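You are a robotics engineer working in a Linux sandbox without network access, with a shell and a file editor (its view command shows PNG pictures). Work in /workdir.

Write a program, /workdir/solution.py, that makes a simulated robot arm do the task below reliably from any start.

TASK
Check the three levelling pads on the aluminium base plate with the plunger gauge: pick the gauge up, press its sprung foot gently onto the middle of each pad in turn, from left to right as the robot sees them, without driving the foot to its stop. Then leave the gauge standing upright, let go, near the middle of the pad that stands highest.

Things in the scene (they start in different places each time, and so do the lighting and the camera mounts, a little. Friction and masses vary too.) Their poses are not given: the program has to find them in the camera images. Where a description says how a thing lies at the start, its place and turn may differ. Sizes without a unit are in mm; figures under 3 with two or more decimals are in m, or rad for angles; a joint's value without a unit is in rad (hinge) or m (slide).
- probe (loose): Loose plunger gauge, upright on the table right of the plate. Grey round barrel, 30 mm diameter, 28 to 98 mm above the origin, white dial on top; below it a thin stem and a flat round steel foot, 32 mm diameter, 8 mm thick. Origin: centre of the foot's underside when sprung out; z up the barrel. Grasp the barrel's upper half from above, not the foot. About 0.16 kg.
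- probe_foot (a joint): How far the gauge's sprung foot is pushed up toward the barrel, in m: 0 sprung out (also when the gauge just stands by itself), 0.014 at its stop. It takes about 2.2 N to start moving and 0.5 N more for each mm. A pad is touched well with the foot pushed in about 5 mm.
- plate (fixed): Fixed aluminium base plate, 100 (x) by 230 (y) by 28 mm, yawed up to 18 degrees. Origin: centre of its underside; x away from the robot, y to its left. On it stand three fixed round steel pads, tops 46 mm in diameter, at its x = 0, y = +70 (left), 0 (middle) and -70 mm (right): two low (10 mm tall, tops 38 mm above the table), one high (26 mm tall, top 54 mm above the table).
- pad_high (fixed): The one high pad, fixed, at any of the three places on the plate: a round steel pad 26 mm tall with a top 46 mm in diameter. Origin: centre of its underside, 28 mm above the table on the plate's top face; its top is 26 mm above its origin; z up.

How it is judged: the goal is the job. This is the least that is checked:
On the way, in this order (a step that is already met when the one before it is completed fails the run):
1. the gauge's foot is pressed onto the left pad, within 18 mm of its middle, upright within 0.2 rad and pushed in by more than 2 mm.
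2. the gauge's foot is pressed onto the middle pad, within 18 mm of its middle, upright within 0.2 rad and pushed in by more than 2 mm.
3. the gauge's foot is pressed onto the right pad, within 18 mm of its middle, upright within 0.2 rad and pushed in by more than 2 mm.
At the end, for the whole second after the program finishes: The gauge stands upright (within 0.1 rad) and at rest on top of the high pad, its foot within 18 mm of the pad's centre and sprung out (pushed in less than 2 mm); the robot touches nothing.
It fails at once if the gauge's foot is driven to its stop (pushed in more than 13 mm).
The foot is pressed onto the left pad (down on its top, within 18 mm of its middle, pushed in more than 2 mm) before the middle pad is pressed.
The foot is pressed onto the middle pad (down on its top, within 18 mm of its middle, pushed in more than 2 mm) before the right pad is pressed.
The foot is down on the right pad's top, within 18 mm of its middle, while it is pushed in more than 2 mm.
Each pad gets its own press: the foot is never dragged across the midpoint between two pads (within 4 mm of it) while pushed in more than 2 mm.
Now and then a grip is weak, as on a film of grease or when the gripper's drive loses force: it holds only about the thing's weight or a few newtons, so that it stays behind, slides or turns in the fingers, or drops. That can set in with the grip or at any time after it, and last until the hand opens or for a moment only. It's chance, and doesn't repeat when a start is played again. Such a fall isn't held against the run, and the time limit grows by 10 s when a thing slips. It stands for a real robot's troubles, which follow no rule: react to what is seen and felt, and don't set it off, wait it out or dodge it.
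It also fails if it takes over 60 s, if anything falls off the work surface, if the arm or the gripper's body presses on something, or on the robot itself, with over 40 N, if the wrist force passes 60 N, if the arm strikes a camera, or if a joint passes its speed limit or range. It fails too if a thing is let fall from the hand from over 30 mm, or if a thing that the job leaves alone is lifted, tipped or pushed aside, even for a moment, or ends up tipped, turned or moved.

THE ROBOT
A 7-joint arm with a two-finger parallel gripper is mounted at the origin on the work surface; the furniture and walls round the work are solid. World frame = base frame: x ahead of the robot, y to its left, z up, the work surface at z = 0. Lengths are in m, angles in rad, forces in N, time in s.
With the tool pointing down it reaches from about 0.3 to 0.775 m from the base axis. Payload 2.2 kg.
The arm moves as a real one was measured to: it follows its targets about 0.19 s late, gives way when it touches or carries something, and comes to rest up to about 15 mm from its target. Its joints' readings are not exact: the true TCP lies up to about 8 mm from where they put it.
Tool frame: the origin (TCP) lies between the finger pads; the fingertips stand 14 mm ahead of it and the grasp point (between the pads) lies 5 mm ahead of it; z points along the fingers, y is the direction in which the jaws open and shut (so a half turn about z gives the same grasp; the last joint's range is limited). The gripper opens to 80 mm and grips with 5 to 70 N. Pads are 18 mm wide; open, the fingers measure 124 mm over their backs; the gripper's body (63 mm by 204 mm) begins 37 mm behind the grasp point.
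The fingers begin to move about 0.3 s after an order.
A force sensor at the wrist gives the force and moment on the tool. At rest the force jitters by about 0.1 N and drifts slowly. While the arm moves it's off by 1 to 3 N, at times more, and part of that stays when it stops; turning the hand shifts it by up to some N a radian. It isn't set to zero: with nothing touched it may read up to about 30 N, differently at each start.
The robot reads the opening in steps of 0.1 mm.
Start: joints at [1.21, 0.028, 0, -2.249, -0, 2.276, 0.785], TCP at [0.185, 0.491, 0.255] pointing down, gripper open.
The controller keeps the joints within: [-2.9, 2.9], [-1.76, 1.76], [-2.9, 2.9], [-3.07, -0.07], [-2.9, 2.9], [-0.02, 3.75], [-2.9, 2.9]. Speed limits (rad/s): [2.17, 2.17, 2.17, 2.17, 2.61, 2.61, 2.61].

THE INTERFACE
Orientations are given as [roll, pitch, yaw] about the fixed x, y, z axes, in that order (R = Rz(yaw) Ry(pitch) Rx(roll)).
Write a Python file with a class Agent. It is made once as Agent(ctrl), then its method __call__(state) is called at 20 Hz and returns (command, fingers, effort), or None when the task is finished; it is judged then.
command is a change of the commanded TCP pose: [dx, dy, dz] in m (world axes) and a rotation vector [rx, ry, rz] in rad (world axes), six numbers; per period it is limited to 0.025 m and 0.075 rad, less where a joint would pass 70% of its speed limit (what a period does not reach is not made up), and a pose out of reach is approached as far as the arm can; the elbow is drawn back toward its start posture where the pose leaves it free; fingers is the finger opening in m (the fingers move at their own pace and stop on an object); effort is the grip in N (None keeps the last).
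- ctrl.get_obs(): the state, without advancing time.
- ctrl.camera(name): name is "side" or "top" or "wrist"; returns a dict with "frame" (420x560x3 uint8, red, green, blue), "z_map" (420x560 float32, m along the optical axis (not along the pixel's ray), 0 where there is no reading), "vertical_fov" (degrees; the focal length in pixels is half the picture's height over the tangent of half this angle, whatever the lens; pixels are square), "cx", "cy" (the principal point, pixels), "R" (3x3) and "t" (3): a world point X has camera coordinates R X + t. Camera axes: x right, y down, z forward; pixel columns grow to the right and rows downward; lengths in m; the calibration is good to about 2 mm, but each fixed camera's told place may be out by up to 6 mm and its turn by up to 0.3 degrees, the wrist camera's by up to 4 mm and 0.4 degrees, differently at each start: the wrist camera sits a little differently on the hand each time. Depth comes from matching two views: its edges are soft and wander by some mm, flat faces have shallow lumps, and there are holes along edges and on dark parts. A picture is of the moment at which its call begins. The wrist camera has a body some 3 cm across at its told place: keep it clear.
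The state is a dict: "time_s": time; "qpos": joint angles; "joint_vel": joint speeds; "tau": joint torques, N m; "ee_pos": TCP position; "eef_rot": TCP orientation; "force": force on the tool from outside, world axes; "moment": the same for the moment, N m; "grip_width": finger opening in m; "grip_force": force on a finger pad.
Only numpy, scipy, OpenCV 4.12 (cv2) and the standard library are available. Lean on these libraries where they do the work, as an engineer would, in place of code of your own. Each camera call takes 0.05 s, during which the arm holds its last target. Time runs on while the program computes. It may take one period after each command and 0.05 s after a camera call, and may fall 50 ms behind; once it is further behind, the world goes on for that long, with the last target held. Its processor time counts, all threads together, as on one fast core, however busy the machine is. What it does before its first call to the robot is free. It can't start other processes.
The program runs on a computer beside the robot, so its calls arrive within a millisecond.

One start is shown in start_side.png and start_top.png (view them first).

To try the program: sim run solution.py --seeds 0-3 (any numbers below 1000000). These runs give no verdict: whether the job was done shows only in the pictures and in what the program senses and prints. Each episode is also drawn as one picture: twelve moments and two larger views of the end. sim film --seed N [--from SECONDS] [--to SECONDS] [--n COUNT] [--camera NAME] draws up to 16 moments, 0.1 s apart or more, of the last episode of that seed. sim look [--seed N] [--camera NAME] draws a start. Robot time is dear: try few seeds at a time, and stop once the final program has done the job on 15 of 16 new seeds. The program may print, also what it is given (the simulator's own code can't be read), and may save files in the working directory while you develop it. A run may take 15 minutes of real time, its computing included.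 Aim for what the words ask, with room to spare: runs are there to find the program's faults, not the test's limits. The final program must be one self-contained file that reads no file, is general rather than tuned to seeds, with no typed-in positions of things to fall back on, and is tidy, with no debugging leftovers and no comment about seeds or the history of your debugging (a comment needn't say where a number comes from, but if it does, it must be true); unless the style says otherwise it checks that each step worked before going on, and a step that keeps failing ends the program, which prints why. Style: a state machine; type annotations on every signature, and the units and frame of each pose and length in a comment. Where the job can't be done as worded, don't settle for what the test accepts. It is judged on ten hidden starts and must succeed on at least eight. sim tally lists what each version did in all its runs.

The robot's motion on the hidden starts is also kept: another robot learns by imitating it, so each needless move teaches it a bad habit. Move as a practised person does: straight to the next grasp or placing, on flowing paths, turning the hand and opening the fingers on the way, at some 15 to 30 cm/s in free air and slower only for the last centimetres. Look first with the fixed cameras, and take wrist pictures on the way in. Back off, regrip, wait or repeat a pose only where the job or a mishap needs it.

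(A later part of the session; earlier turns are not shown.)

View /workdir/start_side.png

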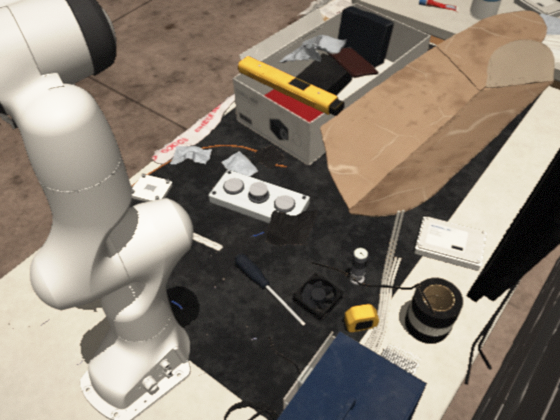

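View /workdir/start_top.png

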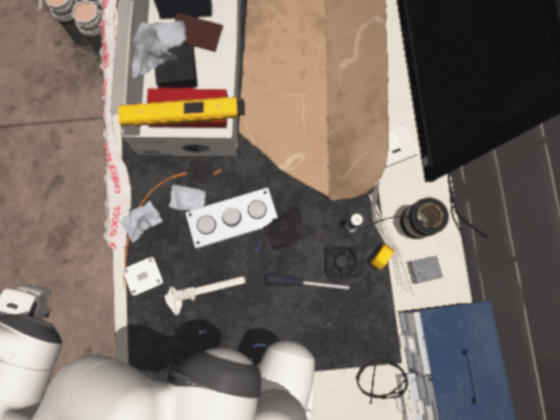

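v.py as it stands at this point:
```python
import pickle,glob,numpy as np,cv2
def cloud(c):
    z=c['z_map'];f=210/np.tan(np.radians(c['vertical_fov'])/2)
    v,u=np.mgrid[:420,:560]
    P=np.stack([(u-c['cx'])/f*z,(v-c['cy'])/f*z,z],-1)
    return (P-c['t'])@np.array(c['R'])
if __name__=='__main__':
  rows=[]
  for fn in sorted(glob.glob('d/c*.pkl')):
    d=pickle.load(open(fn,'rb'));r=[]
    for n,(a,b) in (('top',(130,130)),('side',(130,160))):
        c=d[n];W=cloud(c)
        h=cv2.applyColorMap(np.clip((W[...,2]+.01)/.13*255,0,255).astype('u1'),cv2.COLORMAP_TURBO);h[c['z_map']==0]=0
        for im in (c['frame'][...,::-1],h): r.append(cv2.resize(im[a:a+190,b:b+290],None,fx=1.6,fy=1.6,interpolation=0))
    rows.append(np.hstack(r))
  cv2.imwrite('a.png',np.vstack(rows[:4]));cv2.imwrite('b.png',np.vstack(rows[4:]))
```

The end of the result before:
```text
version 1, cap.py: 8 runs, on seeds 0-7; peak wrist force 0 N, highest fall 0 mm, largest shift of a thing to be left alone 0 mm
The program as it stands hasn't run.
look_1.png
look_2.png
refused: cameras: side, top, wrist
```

```bash
cd /workdir; cat > cap.py <<'E'
import numpy as np, pickle, time, os
class Agent:
    def __init__(s, ctrl):
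        s.c=ctrl
    def __call__(s, st):
        d={n:s.c.camera(n) for n in ("side","top")}
        d['st']=st
        k='%.3f'%abs(st['force'][0])
        pickle.dump(d,open(f'd/n{k}.pkl','wb'))
        print('KEY',k)
        return None
E
sim run cap.py --seeds 8-23 > o.txt; python3 - <<'E'
import re,os,glob,pickle
t=open('o.txt').read()
for s,k in re.findall(r'seed (\d+):.*?KEY (\S+)',t,re.S): os.rename(f'd/n{k}.pkl',f'd/s{int(s):02d}.pkl')
F={5.934:0,1.752:1,-0.442:2,5.416:3,-13.424:4,2.692:5,-6.073:6,3.209:7}
for fn in glob.glob('d/c*'):
    f=pickle.load(open(fn,'rb'))['st']['force'][0]
    s=F[min(F,key=lambda k:abs(k-f))];print(fn,s);os.rename(fn,f'd/s{s:02d}.pkl')
E
cat > v3.py <<'E'
from v import *
ims=[]
for fn in sorted(glob.glob('d/s*.pkl')):
    d=pickle.load(open(fn,'rb'))
    im=np.hstack([d['top']['frame'][150:290,150:440,::-1],d['side']['frame'][150:290,190:450,::-1]]).copy()
    cv2.putText(im,fn[3:5],(5,20),0,.7,(0,255,255),2);ims.append(im)
cv2.imwrite('a.png',cv2.resize(np.vstack([np.hstack(ims[i:i+3]) for i in range(0,24,3)]),None,fx=1.2,fy=1.2))
E
python3 v3.py
```

View /workdir/a.png

```text
d/c5_916.pkl 6
d/c2_872.pkl 2
d/c1_868.pkl 0
d/c4_915.pkl 5
d/c0_873.pkl 3
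d/c6_912.pkl 4
d/c3_871.pkl 1
d/c7_921.pkl 7
```

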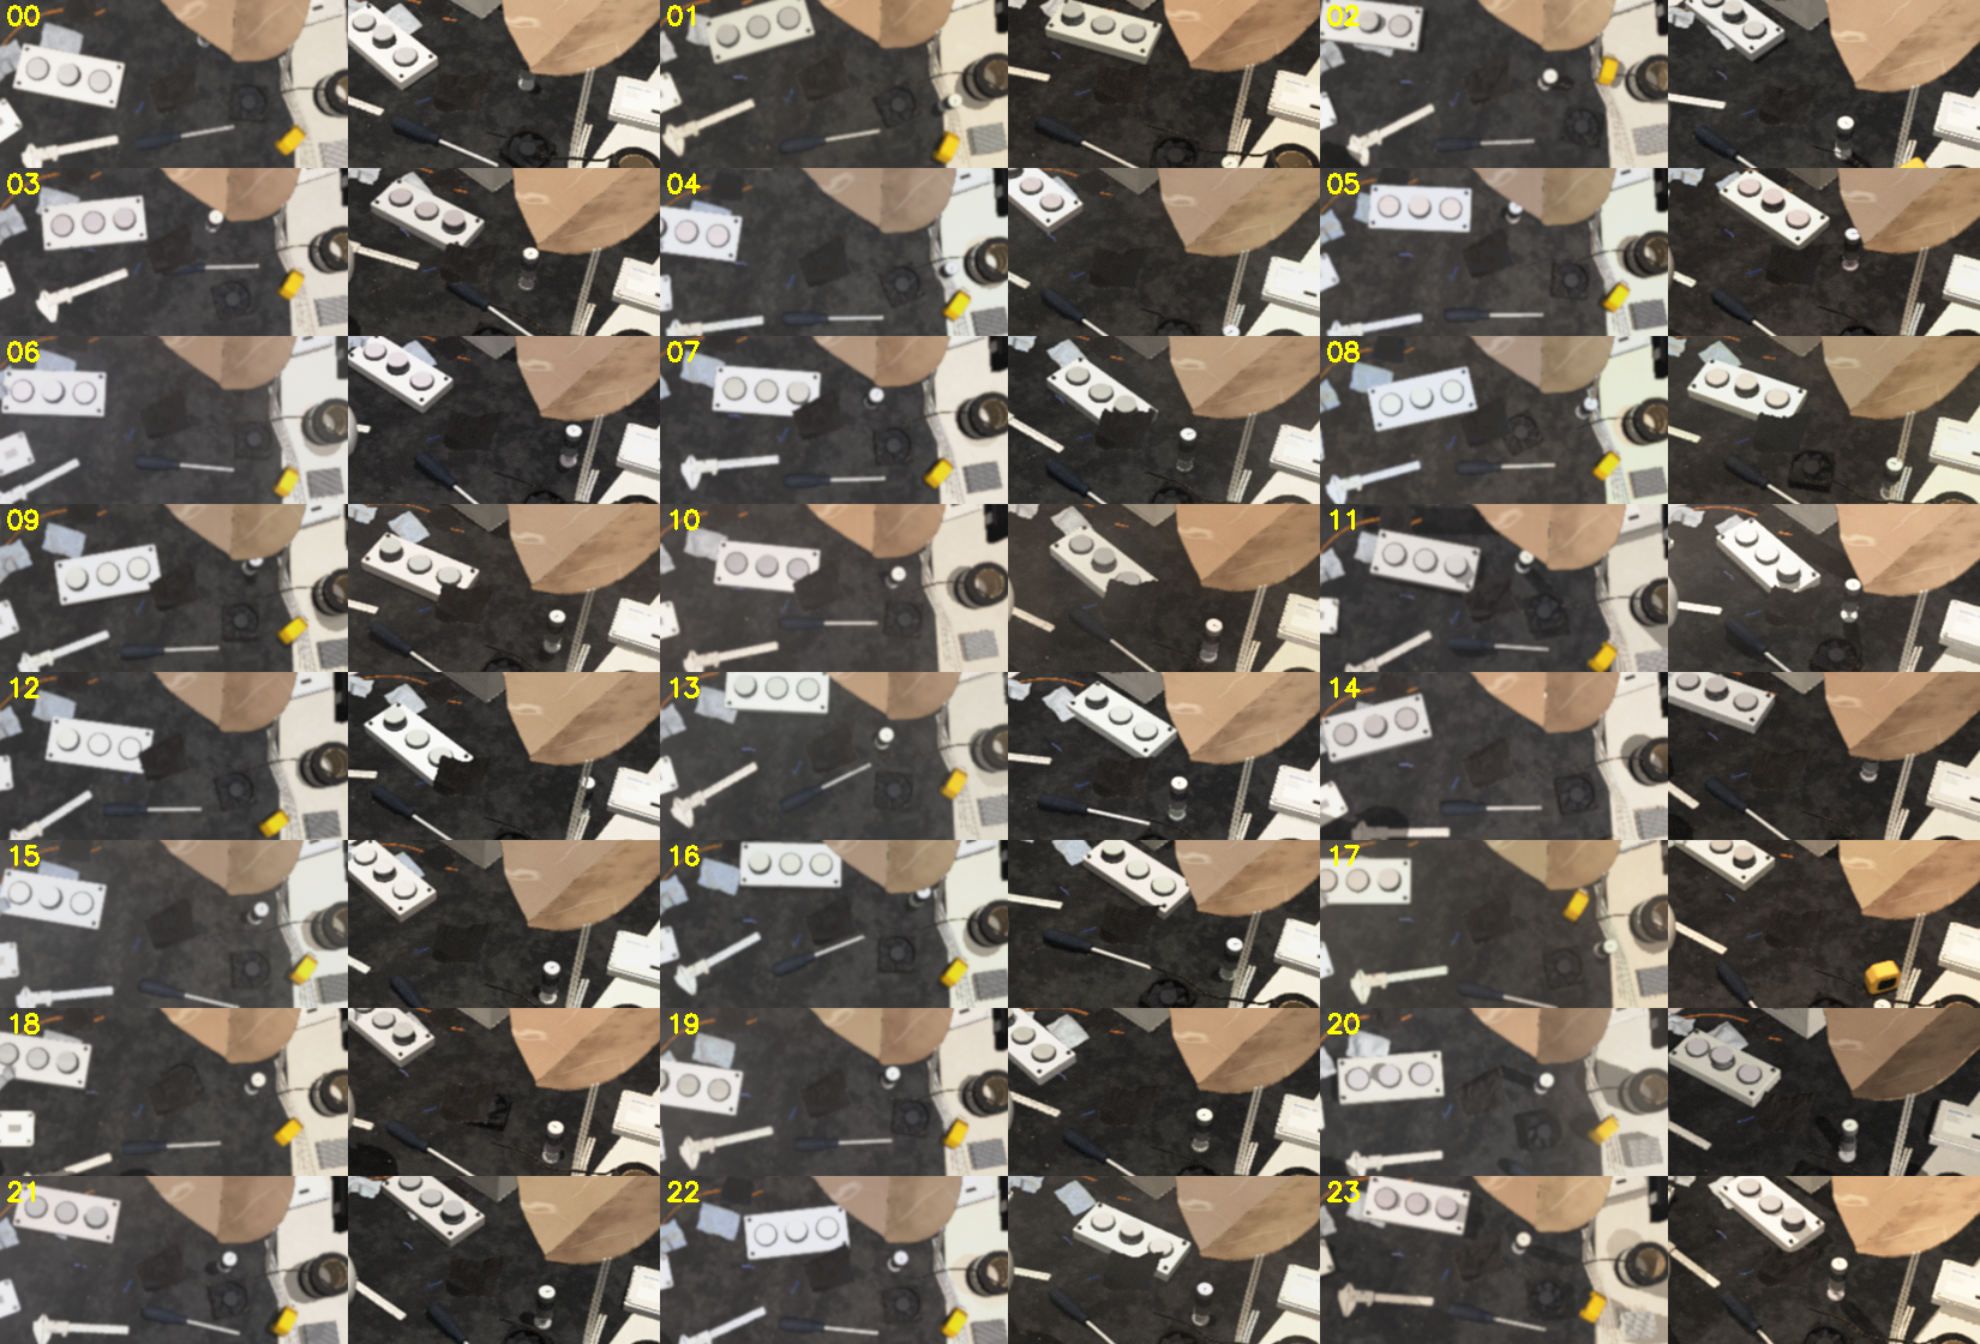

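```bash
cd /workdir; cat > probe.py <<'E'
import numpy as np, pickle
from scipy.spatial.transform import Rotation as Ro
def RR(yaw,tilt=0): return Ro.from_euler('y',-tilt)*Ro.from_euler('xyz',[np.pi,0,yaw])
class Agent:
    def __init__(s, ctrl):
        s.c=ctrl; s.g=None; s.log=[]; s.pics={}; s.w=.08
    def __call__(s, st):
        s.st=st
        if s.g is None:
            s.p=st['ee_pos'].copy(); s.R=Ro.from_euler('xyz',st['eef_rot']); s.g=s.run()
        s.log.append(dict(st,cmd=s.p.copy(),cR=s.R.as_quat()))
        try: p,R=next(s.g)
        except StopIteration:
            pickle.dump((s.log,s.pics),open('d/probe.pkl','wb')); return None
        c=np.r_[p-s.p,(R*s.R.inv()).as_rotvec()]; s.p,s.R=p,R
        return c,s.w,20
    def move(s,p,R,T,hold=0.6):
        p0,R0=s.p,s.R; rv=(R*R0.inv()).as_rotvec(); n=int(T*20)
        for i in range(1,n+1):
            u=i/n;u=u*u*(3-2*u)
            yield p0+u*(np.array(p)-p0),Ro.from_rotvec(u*rv)*R0
        for i in range(int(hold*20)): yield s.p,s.R
        print('at',s.st['time_s'],s.p.round(4),(s.st['ee_pos']-s.p).round(4),(Ro.from_euler('xyz',s.st['eef_rot'])*s.R.inv()).as_rotvec().round(3),s.st['force'].round(1),s.st['qpos'].round(2))
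    def touch(s,z):
        f0=s.st['force'].copy()
        while s.p[2]>z:
            yield s.p-[0,0,.0015],s.R
            if np.linalg.norm(s.st['force']-f0)>7: print('CONTACT',s.st['ee_pos'],s.st['force']-f0);return
        print('free',s.st['ee_pos'],s.st['force']-f0)
    def run(s):
        yield from s.move([.36,.15,.27],RR(2.4),2.)
        s.pics['a']=s.c.camera('wrist')
        yield from s.move([.36,-.1,.2],RR(2.9),1.5)
        s.pics['b']=s.c.camera('wrist')
        yield from s.move([.32,-.1,.17],RR(2.9,.5),1.)
        s.pics['c']=s.c.camera('wrist')
        yield from s.move([.36,-.1,.25],RR(2.9),1.)
        s.w=0.0
        yield from s.move([.52,-.13,.19],RR(2.9),1.)
        yield from s.touch(.125)
        yield from s.move([.52,-.13,.22],RR(2.9),.7,0)
        yield from s.move([.40,-.05,.22],RR(2.9),.7,0)
        yield from s.move([.40,-.05,.12],RR(2.9),.8)
        yield from s.touch(.04)
        yield from s.move([.40,-.05,.2],RR(2.9),.8)
E
sim run probe.py --seeds 0
```

```text
seed 0: ran (20.05 s)
  peaks (forces smoothed over 0.04 s; joint_speed as a share of its limit): {'wrist_N': 1.61, 'joint_speed': 0.66}
  printed:
    at 2.6 [0.36 0.15 0.27] [ 0.0064  0.0027 -0.0008] [-0.007 -0.016 -0.008] [ -2.8   7.8 -19.6] [ 0.76 -0.4  -0.36 -2.64 -0.2   2.27 -1.06]
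    at 4.75 [ 0.36 -0.1   0.2 ] [-0.0018  0.002   0.0008] [-0.007  0.011 -0.004] [ -4.3   3.8 -19.1] [ 0.22 -0.34 -0.52 -2.78 -0.28  2.45 -2.17]
    at 6.4 [ 0.32 -0.1   0.17] [ 0.0065 -0.005   0.0027] [-0.018  0.08  -0.001] [ -3.    3.8 -23. ] [ 0.09 -0.36 -0.77 -3.06 -0.9   3.14 -1.91]
    at 8.05 [ 0.36 -0.1   0.25] [0.0061 0.0005 0.0024] [-0.014  0.056 -0.004] [ -4.1   4.1 -19.1] [ 0.31 -0.44 -0.58 -2.67 -0.33  2.21 -2.12]
    at 9.65 [ 0.52 -0.13  0.19] [ 0.0042 -0.0004  0.0022] [-0.013  0.073 -0.007] [ -4.1   3.6 -18.6] [ 0.11  0.21 -0.35 -2.19  0.06  2.32 -2.39]
    free [ 0.52700227 -0.12917255  0.13638209] [-0.31096385 -0.06174892  0.23675968]
    at 12.55 [ 0.52 -0.13  0.22] [ 0.0132 -0.0007 -0.0217] [0.005 0.055 0.009] [ -4.3   5.  -17.3] [-0.11  0.21 -0.13 -2.16  0.03  2.31 -2.38]
    at 13.25 [ 0.4  -0.05  0.22] [ 0.045  -0.0172 -0.0032] [0.015 0.101 0.008] [ -4.3   4.9 -18.6] [-0.1  -0.07 -0.05 -2.46 -0.    2.29 -2.27]
    at 14.65 [ 0.4  -0.05  0.12] [0.0038 0.0002 0.0027] [0.006 0.078 0.008] [ -4.2   3.6 -18.7] [-0.09  0.04 -0.03 -2.66 -0.01  2.62 -2.24]
    free [ 0.40225744 -0.05057507  0.05183188] [ 0.03349429  0.03890048 -0.32924246]
    at 18.75 [ 0.4  -0.05  0.2 ] [ 0.0116 -0.      0.0027] [0.006 0.055 0.005] [ -4.3   3.8 -18.9] [-0.1  -0.16 -0.02 -2.62 -0.01  2.4  -2.24]
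seed 0 drawn, picture: /workdir/pics/film_25_0.png
1 run
```

```bash
cd /workdir; cat > v4.py <<'E'
from v import *
log,pics=pickle.load(open('d/probe.pkl','rb'))
r=[]
for k,c in pics.items():
    W=cloud(c);h=cv2.applyColorMap(np.clip((W[...,2]+.01)/.2*255,0,255).astype('u1'),cv2.COLORMAP_TURBO);h[c['z_map']==0]=0
    r.append(np.vstack([c['frame'][...,::-1],h]));print(c['z_map'][c['z_map']>0].min())
cv2.imwrite('a.png',np.hstack(r))
for l in log[::3]: print('%.2f'%l['time_s'],l['cmd'].round(4),((l['ee_pos']-l['cmd'])*1000).round(1),l['force'].round(1),l['grip_width'])
E
python3 v4.py; python3 -c "import matplotlib"
```

View /workdir/a.png

```text
0.08700851
0.087220535
0.08713893
0.00 [0.1855 0.4915 0.2555] [0. 0. 0.] [  5.9  11.5 -19.3] 0.080475
0.15 [0.1883 0.486  0.2557] [-2.8  5.5 -0.2] [  5.9  11.6 -19.4] 0.080475
0.30 [0.1961 0.4708 0.2564] [-9.  19.8 -1.2] [  5.   12.1 -18.8] 0.080475
0.45 [0.208  0.4474 0.2574] [-13.2  34.7  -4.5] [  5.4  12.6 -18.7] 0.08004
0.60 [0.2232 0.4178 0.2586] [-14.7  45.1  -6.8] [  3.5  12.3 -19.7] 0.08004
0.75 [0.2407 0.3835 0.2601] [-15.2  51.7  -7. ] [  1.5  10.8 -18.6] 0.08004
0.90 [0.2597 0.3463 0.2617] [-15.   55.   -6.2] [  2.   10.9 -20. ] 0.08004
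1.05 [0.2793 0.308  0.2633] [-14.4  55.7  -5.5] [  2.1  12.  -18.8] 0.08004
1.20 [0.2986 0.2702 0.2649] [-13.1  54.1  -5.1] [  2.4  12.5 -19.9] 0.08004
1.35 [0.3167 0.2348 0.2664] [-11.3  50.5  -4.9] [ -0.7  12.1 -21.6] 0.08004
1.50 [0.3327 0.2034 0.2677] [-9.1 45.1 -4.6] [ -0.   11.2 -19.3] 0.08004
1.65 [0.3458 0.1777 0.2688] [-6.4 37.9 -4.2] [ -1.    9.9 -17.8] 0.08004
1.80 [0.3551 0.1596 0.2696] [-3.2 28.6 -3.5] [ -2.8   9.1 -19.7] 0.08004
1.95 [0.3597 0.1506 0.27  ] [ 1.3 17.8 -2.6] [ -0.9   7.8 -19.8] 0.08004
2.10 [0.36 0.15 0.27] [ 6.   7.3 -2.1] [ -2.7   7.8 -18.8] 0.08004
2.25 [0.36 0.15 0.27] [ 7.4  3.5 -2. ] [ -2.6   7.8 -19.1] 0.08004
2.40 [0.36 0.15 0.27] [ 6.9  3.2 -1.4] [ -2.9   8.  -19.8] 0.08004
2.55 [0.36 0.15 0.27] [ 6.5  2.9 -0.9] [ -2.8   7.9 -19.6] 0.08004
2.75 [0.36   0.1468 0.2691] [6.1 5.3 0.5] [ -2.7   8.1 -19.8] 0.08004
2.90 [0.36   0.1315 0.2648] [ 6.1 18.   4.2] [ -2.6   8.1 -18.9] 0.08004
3.05 [0.36   0.1061 0.2577] [ 6.4 31.8  7. ] [ -3.1   7.5 -18.1] 0.08004
3.20 [0.36   0.0738 0.2487] [ 6.3 42.3  8.8] [ -3.6   7.5 -19.3] 0.08004
3.35 [0.36   0.0375 0.2385] [ 7.  46.6 10.6] [ -3.8   5.6 -18.9] 0.08004
3.50 [3.60e-01 1.00e-04 2.28e-01] [ 7.3 46.2 11.4] [ -2.4   7.  -20.4] 0.08004
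3.65 [ 0.36   -0.0352  0.2181] [ 6.1 43.1 11.5] [ -4.6   5.5 -20.2] 0.08004
3.80 [ 0.36   -0.0655  0.2097] [ 3.6 38.  12.2] [ -3.2   4.4 -18.3] 0.08004
3.95 [ 0.36   -0.0879  0.2034] [ 1.4 30.  11.9] [ -4.1   5.  -19.9] 0.08004
4.10 [ 0.36   -0.0992  0.2002] [-0.3 18.6  8.3] [ -3.7   3.1 -19.3] 0.08004
4.25 [ 0.36 -0.1   0.2 ] [-2.  6.  3.] [ -4.    2.8 -18.9] 0.08004
4.40 [ 0.36 -0.1   0.2 ] [-2.7  1.1  0.5] [ -4.7   3.9 -19.5] 0.08004
4.55 [ 0.36 -0.1   0.2 ] [-2.3  1.4  0.5] [ -3.9   4.3 -19.4] 0.08004
4.70 [ 0.36 -0.1   0.2 ] [-1.9  2.   0.8] [ -4.3   3.9 -19.2] 0.08004
4.90 [ 0.3589 -0.1     0.1992] [-0.6  1.6  1.8] [ -4.1   3.8 -19.4] 0.08004
5.05 [ 0.3538 -0.1     0.1953] [6.6 0.5 6. ] [ -3.7   3.7 -19.3] 0.08004
5.20 [ 0.3459 -0.1     0.1894] [15.9 -1.2  7.7] [ -3.3   2.9 -20. ] 0.08004
5.35 [ 0.337  -0.1     0.1828] [21.2 -2.7  4.8] [ -3.3   3.7 -19.7] 0.08004
5.50 [ 0.3286 -0.1     0.1765] [21.2 -3.7  2.5] [ -4.4   3.3 -21. ] 0.08004
5.65 [ 0.3224 -0.1     0.1718] [15.2 -7.9  0.7] [ -4.6   3.7 -21.8] 0.08004
5.80 [ 0.32 -0.1   0.17] [ 11.1 -10.2   1.9] [ -2.9   3.4 -22.2] 0.08004
5.95 [ 0.32 -0.1   0.17] [ 7.2 -7.4  2.5] [ -2.8   3.7 -22.4] 0.08004
6.10 [ 0.32 -0.1   0.17] [ 6.4 -5.6  2.6] [ -3.    4.2 -22.7] 0.08004
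6.25 [ 0.32 -0.1   0.17] [ 6.5 -5.1  2.7] [ -3.1   3.8 -22.8] 0.08004
6.40 [ 0.32 -0.1   0.17] [ 6.5 -5.   2.7] [ -3.    3.8 -23. ] 0.08004
6.60 [ 0.3224 -0.1     0.1749] [ 4.1 -4.9 -2.2] [ -3.1   3.6 -22.8] 0.08004
6.75 [ 0.3286 -0.1     0.1873] [ -2.6  -4.1 -16.2] [ -4.    3.6 -23.1] 0.08004
6.90 [ 0.337 -0.1    0.204] [ -6.4  -6.5 -27.8] [ -4.4   3.9 -21.3] 0.08004
7.05 [ 0.3459 -0.1     0.2218] [ -6.3  -8.5 -28.7] [ -3.7   3.  -20.8] 0.08004
7.20 [ 0.3538 -0.1     0.2375] [ -5.7  -7.5 -22.5] [ -4.6   3.7 -19.9] 0.08004
7.35 [ 0.3589 -0.1     0.2478] [ -3.5  -4.7 -12.1] [ -2.9   3.7 -18.5] 0.08004
7.50 [ 0.36 -0.1   0.25] [ 1.6 -2.3  0.8] [ -4.2   4.  -18.3] 0.08004
7.65 [ 0.36 -0.1   0.25] [7.2 0.8 5.3] [ -4.2   3.8 -18.8] 0.08004
7.80 [ 0.36 -0.1   0.25] [7.7 1.8 3.3] [ -3.8   4.4 -19. ] 0.08004
7.95 [ 0.36 -0.1   0.25] [6.6 1.  2.3] [ -4.2   3.9 -18.9] 0.08004
8.10 [ 0.3612 -0.1002  0.2496] [4.7 0.5 3. ] [ -4.    4.  -18.6] 0.08004
8.25 [ 0.3766 -0.1031  0.2438] [-10.8   3.3   9.2] [ -4.5   3.7 -18.7] 0.08004
8.40 [ 0.4051 -0.1085  0.2331] [-32.    7.6  19.3] [ -5.1   3.7 -17.6] 0.077865
8.55 [ 0.44  -0.115  0.22 ] [-46.   10.9  28.3] [ -4.5   3.3 -19. ] 0.064235
8.70 [ 0.4749 -0.1215  0.2069] [-50.3  11.9  32.8] [ -4.7   2.5 -18.2] 0.049300000000000004
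8.85 [ 0.5034 -0.1269  0.1962] [-44.2  10.8  31.4] [ -5.4   4.4 -20.2] 0.034365
9.00 [ 0.5188 -0.1298  0.1904] [-27.9   8.   23.2] [ -3.8   2.6 -17.7] 0.019285
9.15 [ 0.52 -0.13  0.19] [-7.2  3.7 10.6] [ -2.6   3.8 -18.7] 0.00435
9.30 [ 0.52 -0.13  0.19] [1.3 1.  3. ] [ -3.8   3.6 -19.5] 0.000435
9.45 [ 0.52 -0.13  0.19] [3.2 0.  2. ] [ -4.1   3.9 -18.6] 0.000435
9.60 [ 0.52 -0.13  0.19] [ 4.  -0.4  2.3] [ -3.9   3.6 -18.4] 0.000435
9.75 [ 0.52  -0.13   0.187] [ 4.4 -0.2  5. ] [ -4.2   3.6 -18.7] 0.000435
9.90 [ 0.52   -0.13    0.1825] [4.3 0.4 8.8] [ -4.4   4.  -18.7] 0.000435
10.05 [ 0.52  -0.13   0.178] [ 4.1  0.8 11.8] [ -4.4   4.3 -18.7] 0.000435
10.20 [ 0.52   -0.13    0.1735] [ 4.3  0.8 12.8] [ -4.4   4.3 -18.9] 0.000435
10.35 [ 0.52  -0.13   0.169] [ 4.8  0.7 12.5] [ -4.2   3.3 -18.9] 0.000435
10.50 [ 0.52   -0.13    0.1645] [ 5.3  0.7 12.2] [ -4.    3.8 -18.2] 0.000435
10.65 [ 0.52 -0.13  0.16] [ 5.8  0.6 12.2] [ -3.8   3.4 -18.2] 0.000435
10.80 [ 0.52   -0.13    0.1555] [ 6.2  0.6 12.3] [ -4.7   3.2 -18.4] 0.000435
10.95 [ 0.52  -0.13   0.151] [ 6.6  0.5 12.4] [ -3.7   3.6 -18.8] 0.000435
11.10 [ 0.52   -0.13    0.1465] [ 6.8  0.5 12.4] [ -4.2   3.3 -18.9] 0.000435
11.25 [ 0.52  -0.13   0.142] [ 6.9  0.6 12.4] [ -4.2   4.1 -18.5] 0.000435
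11.40 [ 0.52   -0.13    0.1375] [ 6.9  0.6 12.4] [ -4.1   3.6 -18.9] 0.000435
11.55 [ 0.52  -0.13   0.133] [ 7.   0.7 12.4] [ -4.3   3.9 -18.7] 0.000435
11.70 [ 0.52   -0.13    0.1285] [ 7.   0.8 12.4] [ -4.3   3.5 -18.4] 0.000435
11.85 [ 0.52  -0.13   0.124] [ 7.   0.8 12.4] [ -4.4   3.5 -18.4] 0.000435
12.00 [ 0.52   -0.13    0.1353] [ 6.9  0.8 -3.1] [ -3.9   3.5 -19.4] 0.000435
12.15 [ 0.52   -0.13    0.1618] [  7.3   0.3 -28.2] [ -3.7   3.7 -19.9] 0.000435
12.30 [ 0.52  -0.13   0.192] [ 10.4  -0.5 -44.1] [ -4.5   4.1 -20.5] 0.000435
12.45 [ 0.52   -0.13    0.2147] [ 12.6  -0.7 -37.6] [ -5.9   4.1 -17.8] 0.000435
12.60 [ 0.5183 -0.1288  0.22  ] [ 14.9  -1.8 -12.7] [ -3.8   5.  -17.2] 0.000435
12.75 [ 0.4962 -0.1141  0.22  ] [ 35.3 -15.6   2.4] [ -4.3   3.  -17.3] 0.000435
12.90 [ 0.46 -0.09  0.22] [ 59.7 -30.8   0.7] [ -3.3   2.9 -19.5] 0.000435
13.05 [ 0.4238 -0.0659  0.22  ] [ 67.1 -34.4  -4.3] [ -3.5   2.5 -18.7] 0.000435
13.20 [ 0.4017 -0.0512  0.22  ] [ 54.3 -23.8  -4. ] [ -4.8   4.2 -17.9] 0.000435
13.35 [ 0.4    -0.05    0.2157] [26.5 -5.6  3.3] [ -4.    4.7 -18.1] 0.000435
13.50 [ 0.4    -0.05    0.1968] [12.8 -0.3 23. ] [ -5.2   3.9 -17.9] 0.000435
13.65 [ 0.4  -0.05  0.17] [ 8.8  0.3 39.1] [ -5.    3.6 -18.3] 0.000435
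13.80 [ 0.4    -0.05    0.1432] [ 6.5  0.5 43.9] [ -5.1   2.3 -17.3] 0.000435
13.95 [ 0.4    -0.05    0.1243] [ 5.2  0.5 35.6] [ -5.7   3.3 -18.3] 0.000435
14.10 [ 0.4  -0.05  0.12] [ 4.5  0.3 16.5] [ -4.4   4.4 -18.1] 0.000435
14.25 [ 0.4  -0.05  0.12] [3.1 0.3 3.9] [ -4.    3.6 -19.5] 0.000435
14.40 [ 0.4  -0.05  0.12] [2.8 0.3 2.1] [ -4.    3.5 -18.9] 0.000435
14.55 [ 0.4  -0.05  0.12] [3.6 0.2 2.6] [ -4.1   3.7 -18.6] 0.000435
14.70 [ 0.4    -0.05    0.1185] [3.8 0.2 4.2] [ -4.1   3.7 -18.7] 0.000435
14.85 [ 0.4   -0.05   0.114] [3.9 0.1 8.7] [ -4.4   3.7 -18.8] 0.000435
15.00 [ 0.4    -0.05    0.1095] [ 4.5  0.1 12. ] [ -4.4   3.6 -18.7] 0.000435
15.15 [ 0.4   -0.05   0.105] [ 4.6 -0.  12.8] [ -4.8   4.2 -18.6] 0.000435
15.30 [ 0.4    -0.05    0.1005] [ 4.5 -0.1 12.4] [ -4.4   3.7 -18.9] 0.000435
15.45 [ 0.4   -0.05   0.096] [ 4.2 -0.2 12.1] [ -3.9   4.2 -18.3] 0.000435
15.60 [ 0.4    -0.05    0.0915] [ 4.  -0.2 12. ] [ -3.7   3.4 -18.5] 0.000435
15.75 [ 0.4   -0.05   0.087] [ 3.8 -0.2 12.1] [ -3.5   3.6 -18.7] 0.000435
15.90 [ 0.4    -0.05    0.0825] [ 3.5 -0.2 12.1] [ -3.9   4.  -18.8] 0.000435
16.05 [ 0.4   -0.05   0.078] [ 3.1 -0.2 12.2] [ -4.    3.4 -18.6] 0.000435
16.20 [ 0.4    -0.05    0.0735] [ 2.7 -0.2 12.2] [ -4.1   3.5 -19.1] 0.000435
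16.35 [ 0.4   -0.05   0.069] [ 2.3 -0.1 12.3] [ -4.2   3.4 -18.6] 0.000435
16.50 [ 0.4    -0.05    0.0645] [ 2.1 -0.1 12.4] [ -4.    3.9 -18.5] 0.000435
16.65 [ 0.4  -0.05  0.06] [ 2.2 -0.2 12.5] [ -4.2   3.8 -18.5] 0.000435
16.80 [ 0.4    -0.05    0.0555] [ 2.2 -0.3 12.6] [ -3.9   4.  -18.6] 0.000435
16.95 [ 0.4   -0.05   0.051] [ 2.2 -0.4 12.7] [ -4.1   3.3 -18.8] 0.000435
17.10 [ 0.4    -0.05    0.0465] [ 2.2 -0.4 12.7] [ -3.8   4.  -18.1] 0.000435
17.25 [ 0.4   -0.05   0.042] [ 2.2 -0.5 12.8] [ -4.3   3.6 -18.4] 0.000435
17.40 [ 0.4    -0.05    0.0408] [ 2.3 -0.6  9.5] [ -4.4   3.8 -18.9] 0.000435
17.55 [ 0.4    -0.05    0.0642] [  2.3  -0.7 -16.7] [ -4.5   4.  -19.9] 0.000435
17.70 [ 0.4    -0.05    0.1045] [  6.4  -0.9 -50.5] [ -5.5   3.8 -20.2] 0.000435
17.85 [ 0.4    -0.05    0.1491] [ 11.3  -0.9 -68.6] [ -3.2   4.7 -20.5] 0.000435
18.00 [ 0.4    -0.05    0.1851] [ 16.6  -0.8 -59.5] [ -5.3   4.9 -19.9] 0.000435
18.15 [ 0.4  -0.05  0.2 ] [ 17.6  -0.6 -28.5] [ -5.5   3.6 -18.4] 0.000435
18.30 [ 0.4  -0.05  0.2 ] [15.8 -0.3 -0.6] [ -3.5   3.7 -17.1] 0.000435
18.45 [ 0.4  -0.05  0.2 ] [14.6 -0.2  5.3] [ -4.4   3.8 -18.2] 0.000435
18.60 [ 0.4  -0.05  0.2 ] [12.4 -0.1  3.4] [ -4.7   4.2 -19. ] 0.000435
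18.75 [ 0.4  -0.05  0.2 ] [11.6 -0.   2.7] [ -4.3   3.8 -18.9] 0.000435
Traceback (most recent call last):
  File "<string>", line 1, in <module>
    import matplotlib
ModuleNotFoundError: No module named 'matplotlib'
```

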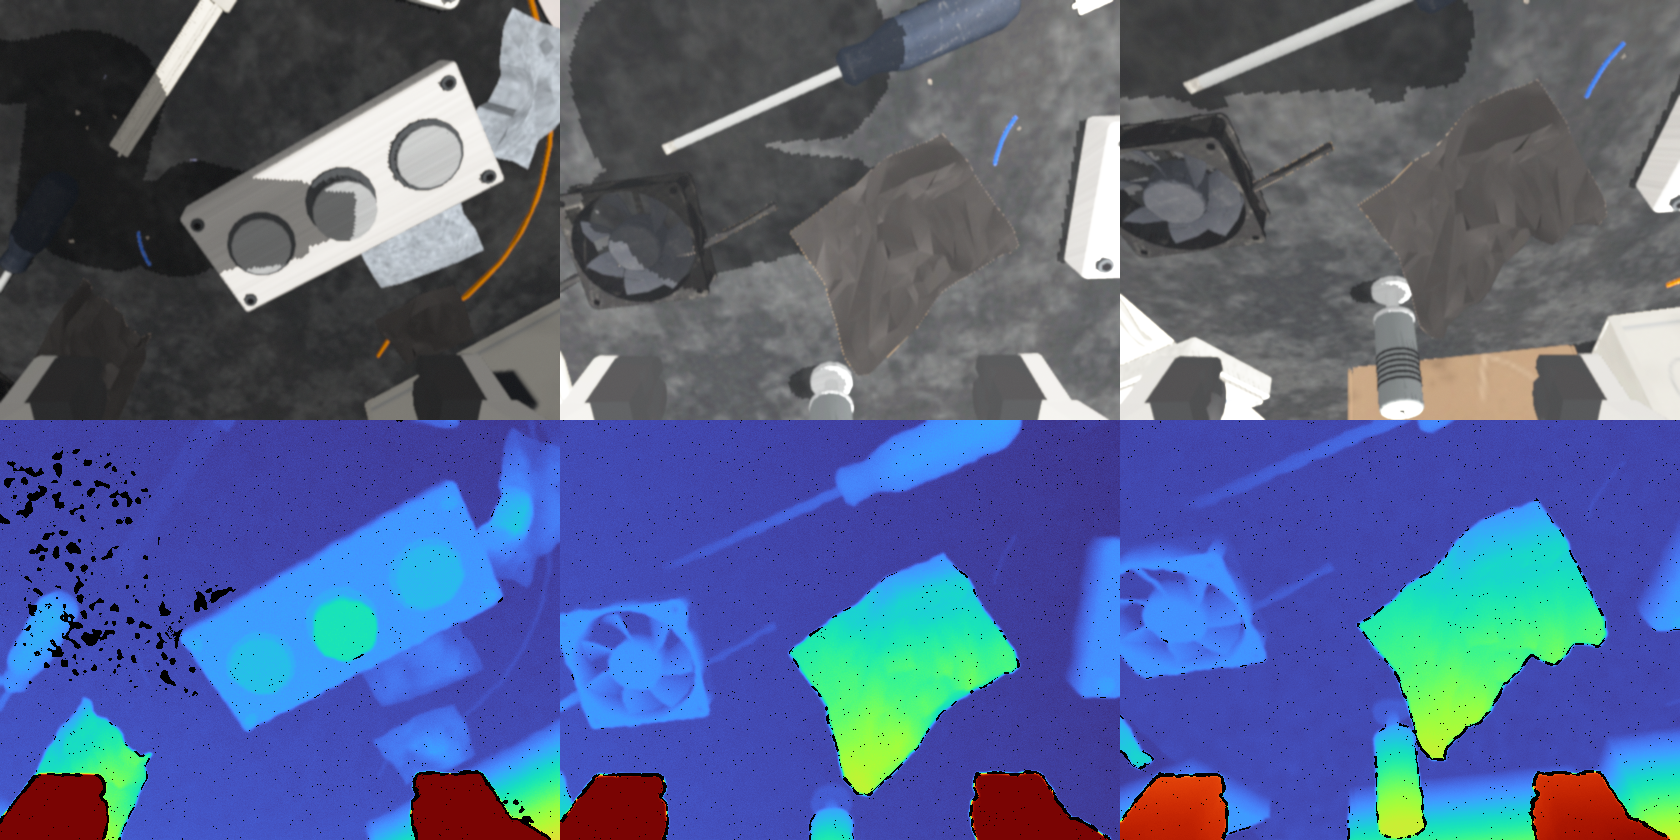

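```bash
cd /workdir; cat > per.py <<'E'
from __future__ import annotations
import numpy as np, cv2
from dataclasses import dataclass
from scipy.optimize import least_squares
from scipy.special import expit
PLATE_HALF=np.array([.05,.115]);PLATE_TOP=.028;PAD_Y=np.array([.07,0,-.07]);PAD_R=.023;LOW=.038;HIGH=.054
class View:
    def __init__(s,c):
        s.depth=c['z_map'];s.R=np.asarray(c['R']);s.t=np.asarray(c['t']);h,w=s.depth.shape
        s.f=h/2/np.tan(np.radians(c['vertical_fov'])/2);s.c=np.array([c['cx'],c['cy']])
        s.eye=-s.R.T@s.t;s.grey=cv2.cvtColor(c['frame'],cv2.COLOR_RGB2GRAY)
    def lift(s,u,v):
        z=s.depth[v,u];return np.stack([(u-s.c[0])/s.f*z,(v-s.c[1])/s.f*z,z],-1)@s.R+s.eye
    def cloud(s,step):
        v,u=np.nonzero(s.depth[::step,::step]>0);u*=step;v*=step
        return s.lift(u,v),s.grey[v,u]
    def level(s):
        P,_=s.cloud(3);m=(np.hypot(P[:,0],P[:,1])<.65)&(P[:,0]>.2)&(abs(P[:,2])<.02);P=P[m]
        z=np.median(P[:,2]);z=np.median(P[abs(P[:,2]-z)<.006,2]);s.eye=s.eye-[0,0,z];return z
    def sight(s,X):
        C=(X-s.eye)@s.R.T;z=np.maximum(C[...,2],1e-3)
        u=np.rint(C[...,0]/z*s.f+s.c[0]).astype(int);v=np.rint(C[...,1]/z*s.f+s.c[1]).astype(int)
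        h,w=s.depth.shape;ok=(u>=0)&(u<w)&(v>=0)&(v<h);u=u*ok;v=v*ok
        d=s.depth[v,u];ok&=d>0
        return s.lift(u,v),np.where(ok,d-z,np.nan),s.grey[v,u]
def plate_height(xy,x,y,yaw,high,soft):
    c,s=np.cos(yaw),np.sin(yaw);dx=xy[:,0]-x;dy=xy[:,1]-y;a=c*dx+s*dy;b=c*dy-s*dx
    h=PLATE_TOP*expit(np.minimum(PLATE_HALF[0]-abs(a),PLATE_HALF[1]-abs(b))/soft)
    for i,py in enumerate(PAD_Y): h+=((HIGH if i==high else LOW)-PLATE_TOP)*expit((PAD_R-np.hypot(a,b-py))/soft)
    return h
def fit_plate(P,g,high,soft):
    c,s=np.cos(g[2]),np.sin(g[2]);L=(P[:,:2]-g[:2])@np.array([[c,-s],[s,c]])
    P=P[(abs(L)<PLATE_HALF+.015).all(1)&(P[:,2]<HIGH+.015)];P=P[::1+len(P)//2500]
    r=least_squares(lambda v:P[:,2]-v[3]-plate_height(P,*v[:3],high,soft),g,loss='cauchy',f_scale=.003,x_scale=[1,1,10,1],max_nfev=12)
    return r.x,r.cost/len(P),np.mean(abs(r.fun)<.004)
def find_plate(top):
    P,g=top.cloud(1);cell=.004;o=np.array([.2,-.5]);n=(150,250)
    ij=((P[:,:2]-o)/cell).astype(int);m=(ij>=0).all(1)&(ij<n).all(1);P=P[m];g=g[m];ij=ij[m]
    like=(P[:,2]>.018)&(P[:,2]<.064)&(g>1.5*np.median(g[abs(P[:,2])<.01]))
    M=np.zeros(n,'f4');M[ij[like,0],ij[like,1]]=1
    a,b=np.mgrid[-35:36,-35:36]*cell;best=(-1,)
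    for yaw in np.radians(np.arange(-21,22,3)):
        c,s=np.cos(yaw),np.sin(yaw);e=np.maximum(abs(c*a+s*b)-PLATE_HALF[0],abs(c*b-s*a)-PLATE_HALF[1])
        k=np.where(e<0,1.,np.where(e<.016,-1.,0))/np.sum(e<0)
        _,v,_,(j,i)=cv2.minMaxLoc(cv2.filter2D(M,-1,k.astype('f4'),borderType=cv2.BORDER_CONSTANT))
        if v>best[0]:best=(v,np.r_[o+(np.array([i,j])+.5)*cell,yaw,0])
    return best[0],[fit_plate(P,best[1],h,.002) for h in range(3)]
def gauge_score(v,xy):
    hs=np.linspace(.036,.096,7)
    X=np.concatenate([np.broadcast_to(xy[:,None],(len(xy),len(hs),2)),np.broadcast_to(hs[None,:,None],(len(xy),len(hs),1))],-1)
    d=xy-v.eye[:2];d/=np.linalg.norm(d,axis=1,keepdims=True);side=np.c_[-d[:,1],d[:,0],0*d[:,0]][:,None]
    def look(Y,reach):
        Q,gap,g=v.sight(Y);r=np.linalg.norm(Q[...,:2]-X[:,:1,:2],axis=-1)
        return (r<reach)&(Q[...,2]>.02)&(Q[...,2]<.115)&np.isfinite(gap),gap,g,Q
    sc=0
    for o in(-.006,.006):
        hit,gap,g,Q=look(X+o*side,.022);sc=sc+(hit&(gap<.008)).mean(1)/2-(gap>.015).mean(1)/2
    for o in(-.028,.028):
        hit,gap,g,Q=look(X+o*side,.045);sc=sc-(hit&(gap<.015)).mean(1)*.5
    Q,gap,g=v.sight(X[:,0]*[1,1,0]+[0,0,.1]);sc=sc+.5*((abs(gap)<.015)&(g>160))
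    return sc
if __name__=='__main__':
    import glob,pickle,time
    ims=[]
    for fn in sorted(glob.glob('d/s*.pkl')):
        d=pickle.load(open(fn,'rb'));t0=time.process_time();T,S=View(d['top']),View(d['side']);z=T.level(),S.level()
        v,f=find_plate(T);t1=time.process_time();h=np.argmin([k[1] for k in f])
        G=np.mgrid[.25:.7:.005,-.5:.1:.005];xy=G.reshape(2,-1).T
        a,b=[cv2.dilate(gauge_score(V,xy).reshape(G.shape[1:]),np.ones((3,3))).ravel() for V in(T,S)];sc=cv2.GaussianBlur((a+b).reshape(G.shape[1:]),(3,3),0).ravel();t2=time.process_time()
        o=''
        for k in range(3):
            i=sc.argmax();o+=' | %s %.2f (%.1f %.1f)'%(xy[i].round(3),sc[i],a[i],b[i]);sc[np.linalg.norm(xy-xy[i],axis=1)<.04]=-9
        print(fn[3:5],np.round(z,3),'%.2f'%v,h,f[h][0].round(3),np.round([k[1]*1e6 for k in f],1),'%.2f %.2f'%(t1-t0,t2-t1),o)
E
OMP_NUM_THREADS=1 OPENBLAS_NUM_THREADS=1 python3 per.py
cat > v5.py <<'E'
from v import *
from scipy.spatial.transform import Rotation as Ro
for s in range(8):
    d=pickle.load(open(f'd/s{s:02d}.pkl','rb'));c=d['wrist'];st=d['st']
    W=cloud(c)[(c['z_map']>0)&(c['z_map']<.14)];R=Ro.from_euler('xyz',st['eef_rot']).as_matrix();T=(W-st['ee_pos'])@R*1000
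    if s==0:
        print('cam',(-c['R'].T@c['t']-st['ee_pos'])@R, c['R']@R)
        im=np.zeros((800,1600,3),'u1')
        for p in T[T[:,1]>0]:
            im[int(400+p[2]*15)%800,int(300+p[0]*15)%1600]=255;im[int(400+p[2]*15)%800,int(400+p[1]*15)%1600]=(0,255,0)
        cv2.imwrite('a.png',im)
    for sg in(1,-1):
        Q=T[T[:,1]*sg>0];print(s,len(Q),np.percentile(Q[:,0],[25,50,75]).round(1),np.percentile(Q[:,1]*sg,[3,50]).round(1),np.percentile(Q[:,2],[50,90,97]).round(1))
E
python3 v5.py
```

View /workdir/a.png

```text
00 [ 0.005 -0.003] 0.90 1 [ 0.429  0.175 -0.213 -0.001] [5.  3.9 5.1] 0.12 0.07  | [0.62 0.07] 1.68 (0.9 1.0) | [ 0.5  -0.48] 1.57 (0.7 0.9) | [ 0.355 -0.44 ] 1.38 (0.8 0.6)
01 [ 0.    -0.003] 0.90 0 [ 0.506  0.095  0.284 -0.002] [4. 5. 5.] 0.11 0.07  | [ 0.33 -0.33] 2.70 (1.4 1.4) | [ 0.345 -0.435] 1.54 (0.9 0.7) | [ 0.415 -0.405] 1.34 (1.0 0.4)
02 [0.005 0.004] 0.92 1 [ 0.54   0.211 -0.166  0.   ] [5.  3.9 5. ] 0.10 0.07  | [ 0.385 -0.185] 3.00 (1.5 1.5) | [0.625 0.08 ] 2.00 (1.0 1.0) | [ 0.35  -0.435] 1.58 (0.9 0.7)
03 [ 0.007 -0.001] 0.93 2 [ 0.459  0.109  0.106 -0.002] [5.  5.  3.8] 0.11 0.06  | [ 0.45 -0.16] 3.00 (1.5 1.5) | [0.62 0.06] 1.79 (1.0 1.0) | [ 0.5  -0.48] 1.70 (0.9 0.9)
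04 [-0.007 -0.001] 0.92 0 [ 0.467  0.249 -0.164 -0.002] [4.3 5.4 5.5] 0.10 0.07  | [ 0.36 -0.32] 2.91 (1.4 1.5) | [0.615 0.07 ] 1.73 (1.0 0.9) | [ 0.49  -0.475] 1.66 (0.9 0.9)
05 [0.001 0.005] 0.90 1 [ 0.505  0.094 -0.075 -0.001] [5.3 4.1 5.4] 0.11 0.07  | [ 0.48 -0.12] 3.00 (1.5 1.5) | [0.615 0.07 ] 1.84 (0.9 1.0) | [ 0.495 -0.475] 1.78 (1.0 0.9)
06 [0.006 0.002] 0.88 1 [ 0.444  0.192 -0.01  -0.001] [5.3 3.9 5.3] 0.12 0.07  | [0.62 0.07] 1.67 (0.8 1.0) | [ 0.345 -0.43 ] 1.61 (0.9 0.7) | [ 0.5  -0.47] 1.46 (0.9 0.7)
07 [ 0.003 -0.002] 0.88 2 [ 0.452  0.057 -0.097 -0.001] [6.9 6.9 6. ] 0.11 0.07  | [ 0.43  -0.175] 3.00 (1.5 1.5) | [0.62 0.07] 1.76 (0.8 1.0) | [ 0.5   -0.475] 1.47 (0.7 0.8)
08 [0.005 0.003] 0.93 1 [ 0.454  0.081  0.177 -0.001] [5.3 4.1 5.4] 0.10 0.06  | [ 0.415 -0.29 ] 2.83 (1.4 1.5) | [0.615 0.065] 1.63 (0.9 0.9) | [ 0.495 -0.48 ] 1.35 (0.7 0.7)
09 [ 0.002 -0.003] 0.91 0 [ 0.432  0.094  0.189 -0.001] [4.6 5.9 5.8] 0.10 0.07  | [ 0.445 -0.225] 2.91 (1.4 1.5) | [0.625 0.075] 1.87 (1.0 1.0) | [ 0.37  -0.445] 1.43 (0.9 0.6)
10 [0.004 0.006] 0.86 1 [ 0.445  0.059 -0.14  -0.001] [7.2 6.  7.1] 0.10 0.06  | [ 0.405 -0.225] 3.00 (1.5 1.5) | [0.615 0.075] 1.91 (1.0 1.0) | [ 0.495 -0.47 ] 1.56 (0.8 1.0)
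11 [0.006 0.006] 0.91 2 [ 0.47   0.085 -0.21  -0.003] [5.5 5.5 4.5] 0.10 0.07  | [ 0.47 -0.13] 2.96 (1.5 1.5) | [ 0.34  -0.425] 1.62 (0.8 0.9) | [ 0.5   -0.475] 1.54 (0.8 0.8)
12 [0.006 0.001] 0.91 0 [ 0.422  0.094 -0.123 -0.001] [4.8 6.2 6.1] 0.10 0.07  | [0.615 0.07 ] 1.89 (1.0 0.9) | [ 0.335 -0.425] 1.64 (0.8 0.9) | [ 0.42  -0.415] 1.38 (0.9 0.4)
13 [0.005 0.001] 0.91 0 [ 0.539  0.064 -0.079 -0.   ] [4.4 5.8 5.9] 0.10 0.07  | [ 0.41 -0.17] 2.97 (1.5 1.5) | [0.62 0.07] 1.80 (0.9 1.0) | [ 0.36  -0.445] 1.53 (0.9 0.6)
14 [ 0.002 -0.001] 0.90 1 [ 0.482  0.2    0.235 -0.001] [5.2 4.1 5.1] 0.10 0.07  | [0.62  0.075] 1.76 (1.0 1.0) | [ 0.355 -0.4  ] 1.47 (0.6 0.9) | [ 0.36  -0.445] 1.33 (0.9 0.5)
15 [ 0.01  -0.002] 0.89 1 [ 0.454  0.211 -0.176 -0.   ] [5.2 4.1 5.2] 0.11 0.07  | [ 0.41  -0.245] 2.82 (1.5 1.4) | [0.615 0.07 ] 1.61 (0.7 1.0) | [ 0.355 -0.44 ] 1.46 (0.9 0.6)
16 [-0.     0.006] 0.89 0 [ 0.526  0.03  -0.051 -0.001] [4.1 5.1 5.1] 0.10 0.07  | [ 0.44 -0.26] 2.78 (1.5 1.4) | [0.62 0.06] 1.50 (0.6 1.0) | [ 0.35  -0.445] 1.50 (0.9 0.6)
17 [0. 0.] 0.91 2 [ 0.481  0.235 -0.001 -0.001] [5.1 5.2 4. ] 0.11 0.07  | [ 0.32 -0.3 ] 2.98 (1.5 1.5) | [0.615 0.07 ] 1.53 (0.9 0.8) | [ 0.34 -0.42] 1.50 (0.8 0.7)
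18 [0.002 0.006] 0.91 2 [ 0.476  0.255 -0.139 -0.   ] [5.5 5.5 4.5] 0.10 0.07  | [ 0.405 -0.235] 2.94 (1.5 1.4) | [0.615 0.075] 1.82 (0.9 1.0) | [ 0.495 -0.47 ] 1.63 (1.0 0.7)
19 [0.005 0.002] 0.92 0 [ 0.424  0.259 -0.185 -0.001] [3.8 5.  5. ] 0.11 0.07  | [ 0.43 -0.2 ] 2.98 (1.5 1.5) | [0.62  0.075] 1.76 (1.0 0.9) | [ 0.35 -0.42] 1.53 (1.0 0.5)
20 [ 0.002 -0.   ] 0.92 1 [ 0.431  0.142  0.055 -0.003] [4.8 3.7 4.7] 0.11 0.08  | [ 0.41  -0.195] 3.00 (1.5 1.5) | [ 0.495 -0.475] 1.73 (0.9 0.9) | [0.62 0.06] 1.69 (0.9 1.2)
21 [ 0.008 -0.005] 0.93 2 [ 0.523  0.167 -0.169  0.   ] [5.3 5.2 4. ] 0.11 0.07  | [ 0.41 -0.2 ] 2.88 (1.5 1.5) | [0.625 0.085] 1.44 (1.0 0.6) | [ 0.355 -0.44 ] 1.40 (0.9 0.6)
22 [0.003 0.005] 0.89 1 [ 0.477  0.014  0.132 -0.001] [5.2 3.8 5.1] 0.10 0.08  | [ 0.405 -0.21 ] 3.00 (1.5 1.5) | [0.62 0.07] 1.57 (0.6 1.0) | [ 0.35  -0.445] 1.50 (0.9 0.6)
23 [0.001 0.002] 0.91 2 [ 0.516  0.084 -0.137 -0.001] [5. 5. 4.] 0.11 0.07  | [ 0.42  -0.155] 3.00 (1.5 1.5) | [0.62 0.07] 1.92 (1.0 1.0) | [ 0.35  -0.435] 1.57 (0.9 0.7)
cam [ 0.07802277  0.00780841 -0.07815479] [[ 4.68820139e-04  9.99999882e-01  1.23777567e-04]
 [-9.32909550e-01  4.81940437e-04 -3.60110454e-01]
 [-3.60110471e-01  5.33537588e-05  9.32909666e-01]]
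0 5696 [3.  6.  6.6] [43.4 49.4] [-0.8  8.6 14.1]
0 5351 [2.6 5.8 6.5] [36.4 41.4] [-0.1  8.2 13.8]
1 5966 [3.5 6.5 7.1] [39.4 45.9] [-0.9  8.4 13. ]
1 5279 [1.9 5.7 6.7] [40.6 44.8] [ 1.5  9.3 13.8]
2 5505 [2.2 5.1 5.7] [42.3 48.3] [ 0.4  9.3 14.3]
2 5567 [1.6 5.  5.7] [37.4 42.8] [ 1.4  9.7 14. ]
3 6840 [4.8 8.6 9.3] [42.1 48.5] [-2.8  7.3 12.7]
3 6219 [4.  8.  9.1] [37.5 41.9] [-1.   7.6 12. ]
4 8147 [3.2 8.1 9.4] [41.9 50.3] [-0.4 10.6 14.4]
4 7186 [0.9 6.  8.7] [37.9 43.3] [ 1.1 12.  16. ]
5 8572 [ 4.9  9.8 11.4] [42.7 51. ] [-1.8  9.2 13.5]
5 7677 [ 2.9  8.1 11.2] [36.7 42.5] [-0.8 10.5 15.4]
6 6142 [5.1 8.3 8.9] [43.1 49.8] [-2.6  6.7 12.4]
6 5548 [4.7 7.9 8.6] [36.6 41.3] [-1.7  6.4 11.2]
7 6242 [4.8 8.3 9. ] [40.6 47.9] [-2.5  7.6 12.7]
7 5514 [2.5 6.8 8.4] [39.  43.3] [ 0.5  8.8 13.9]
```

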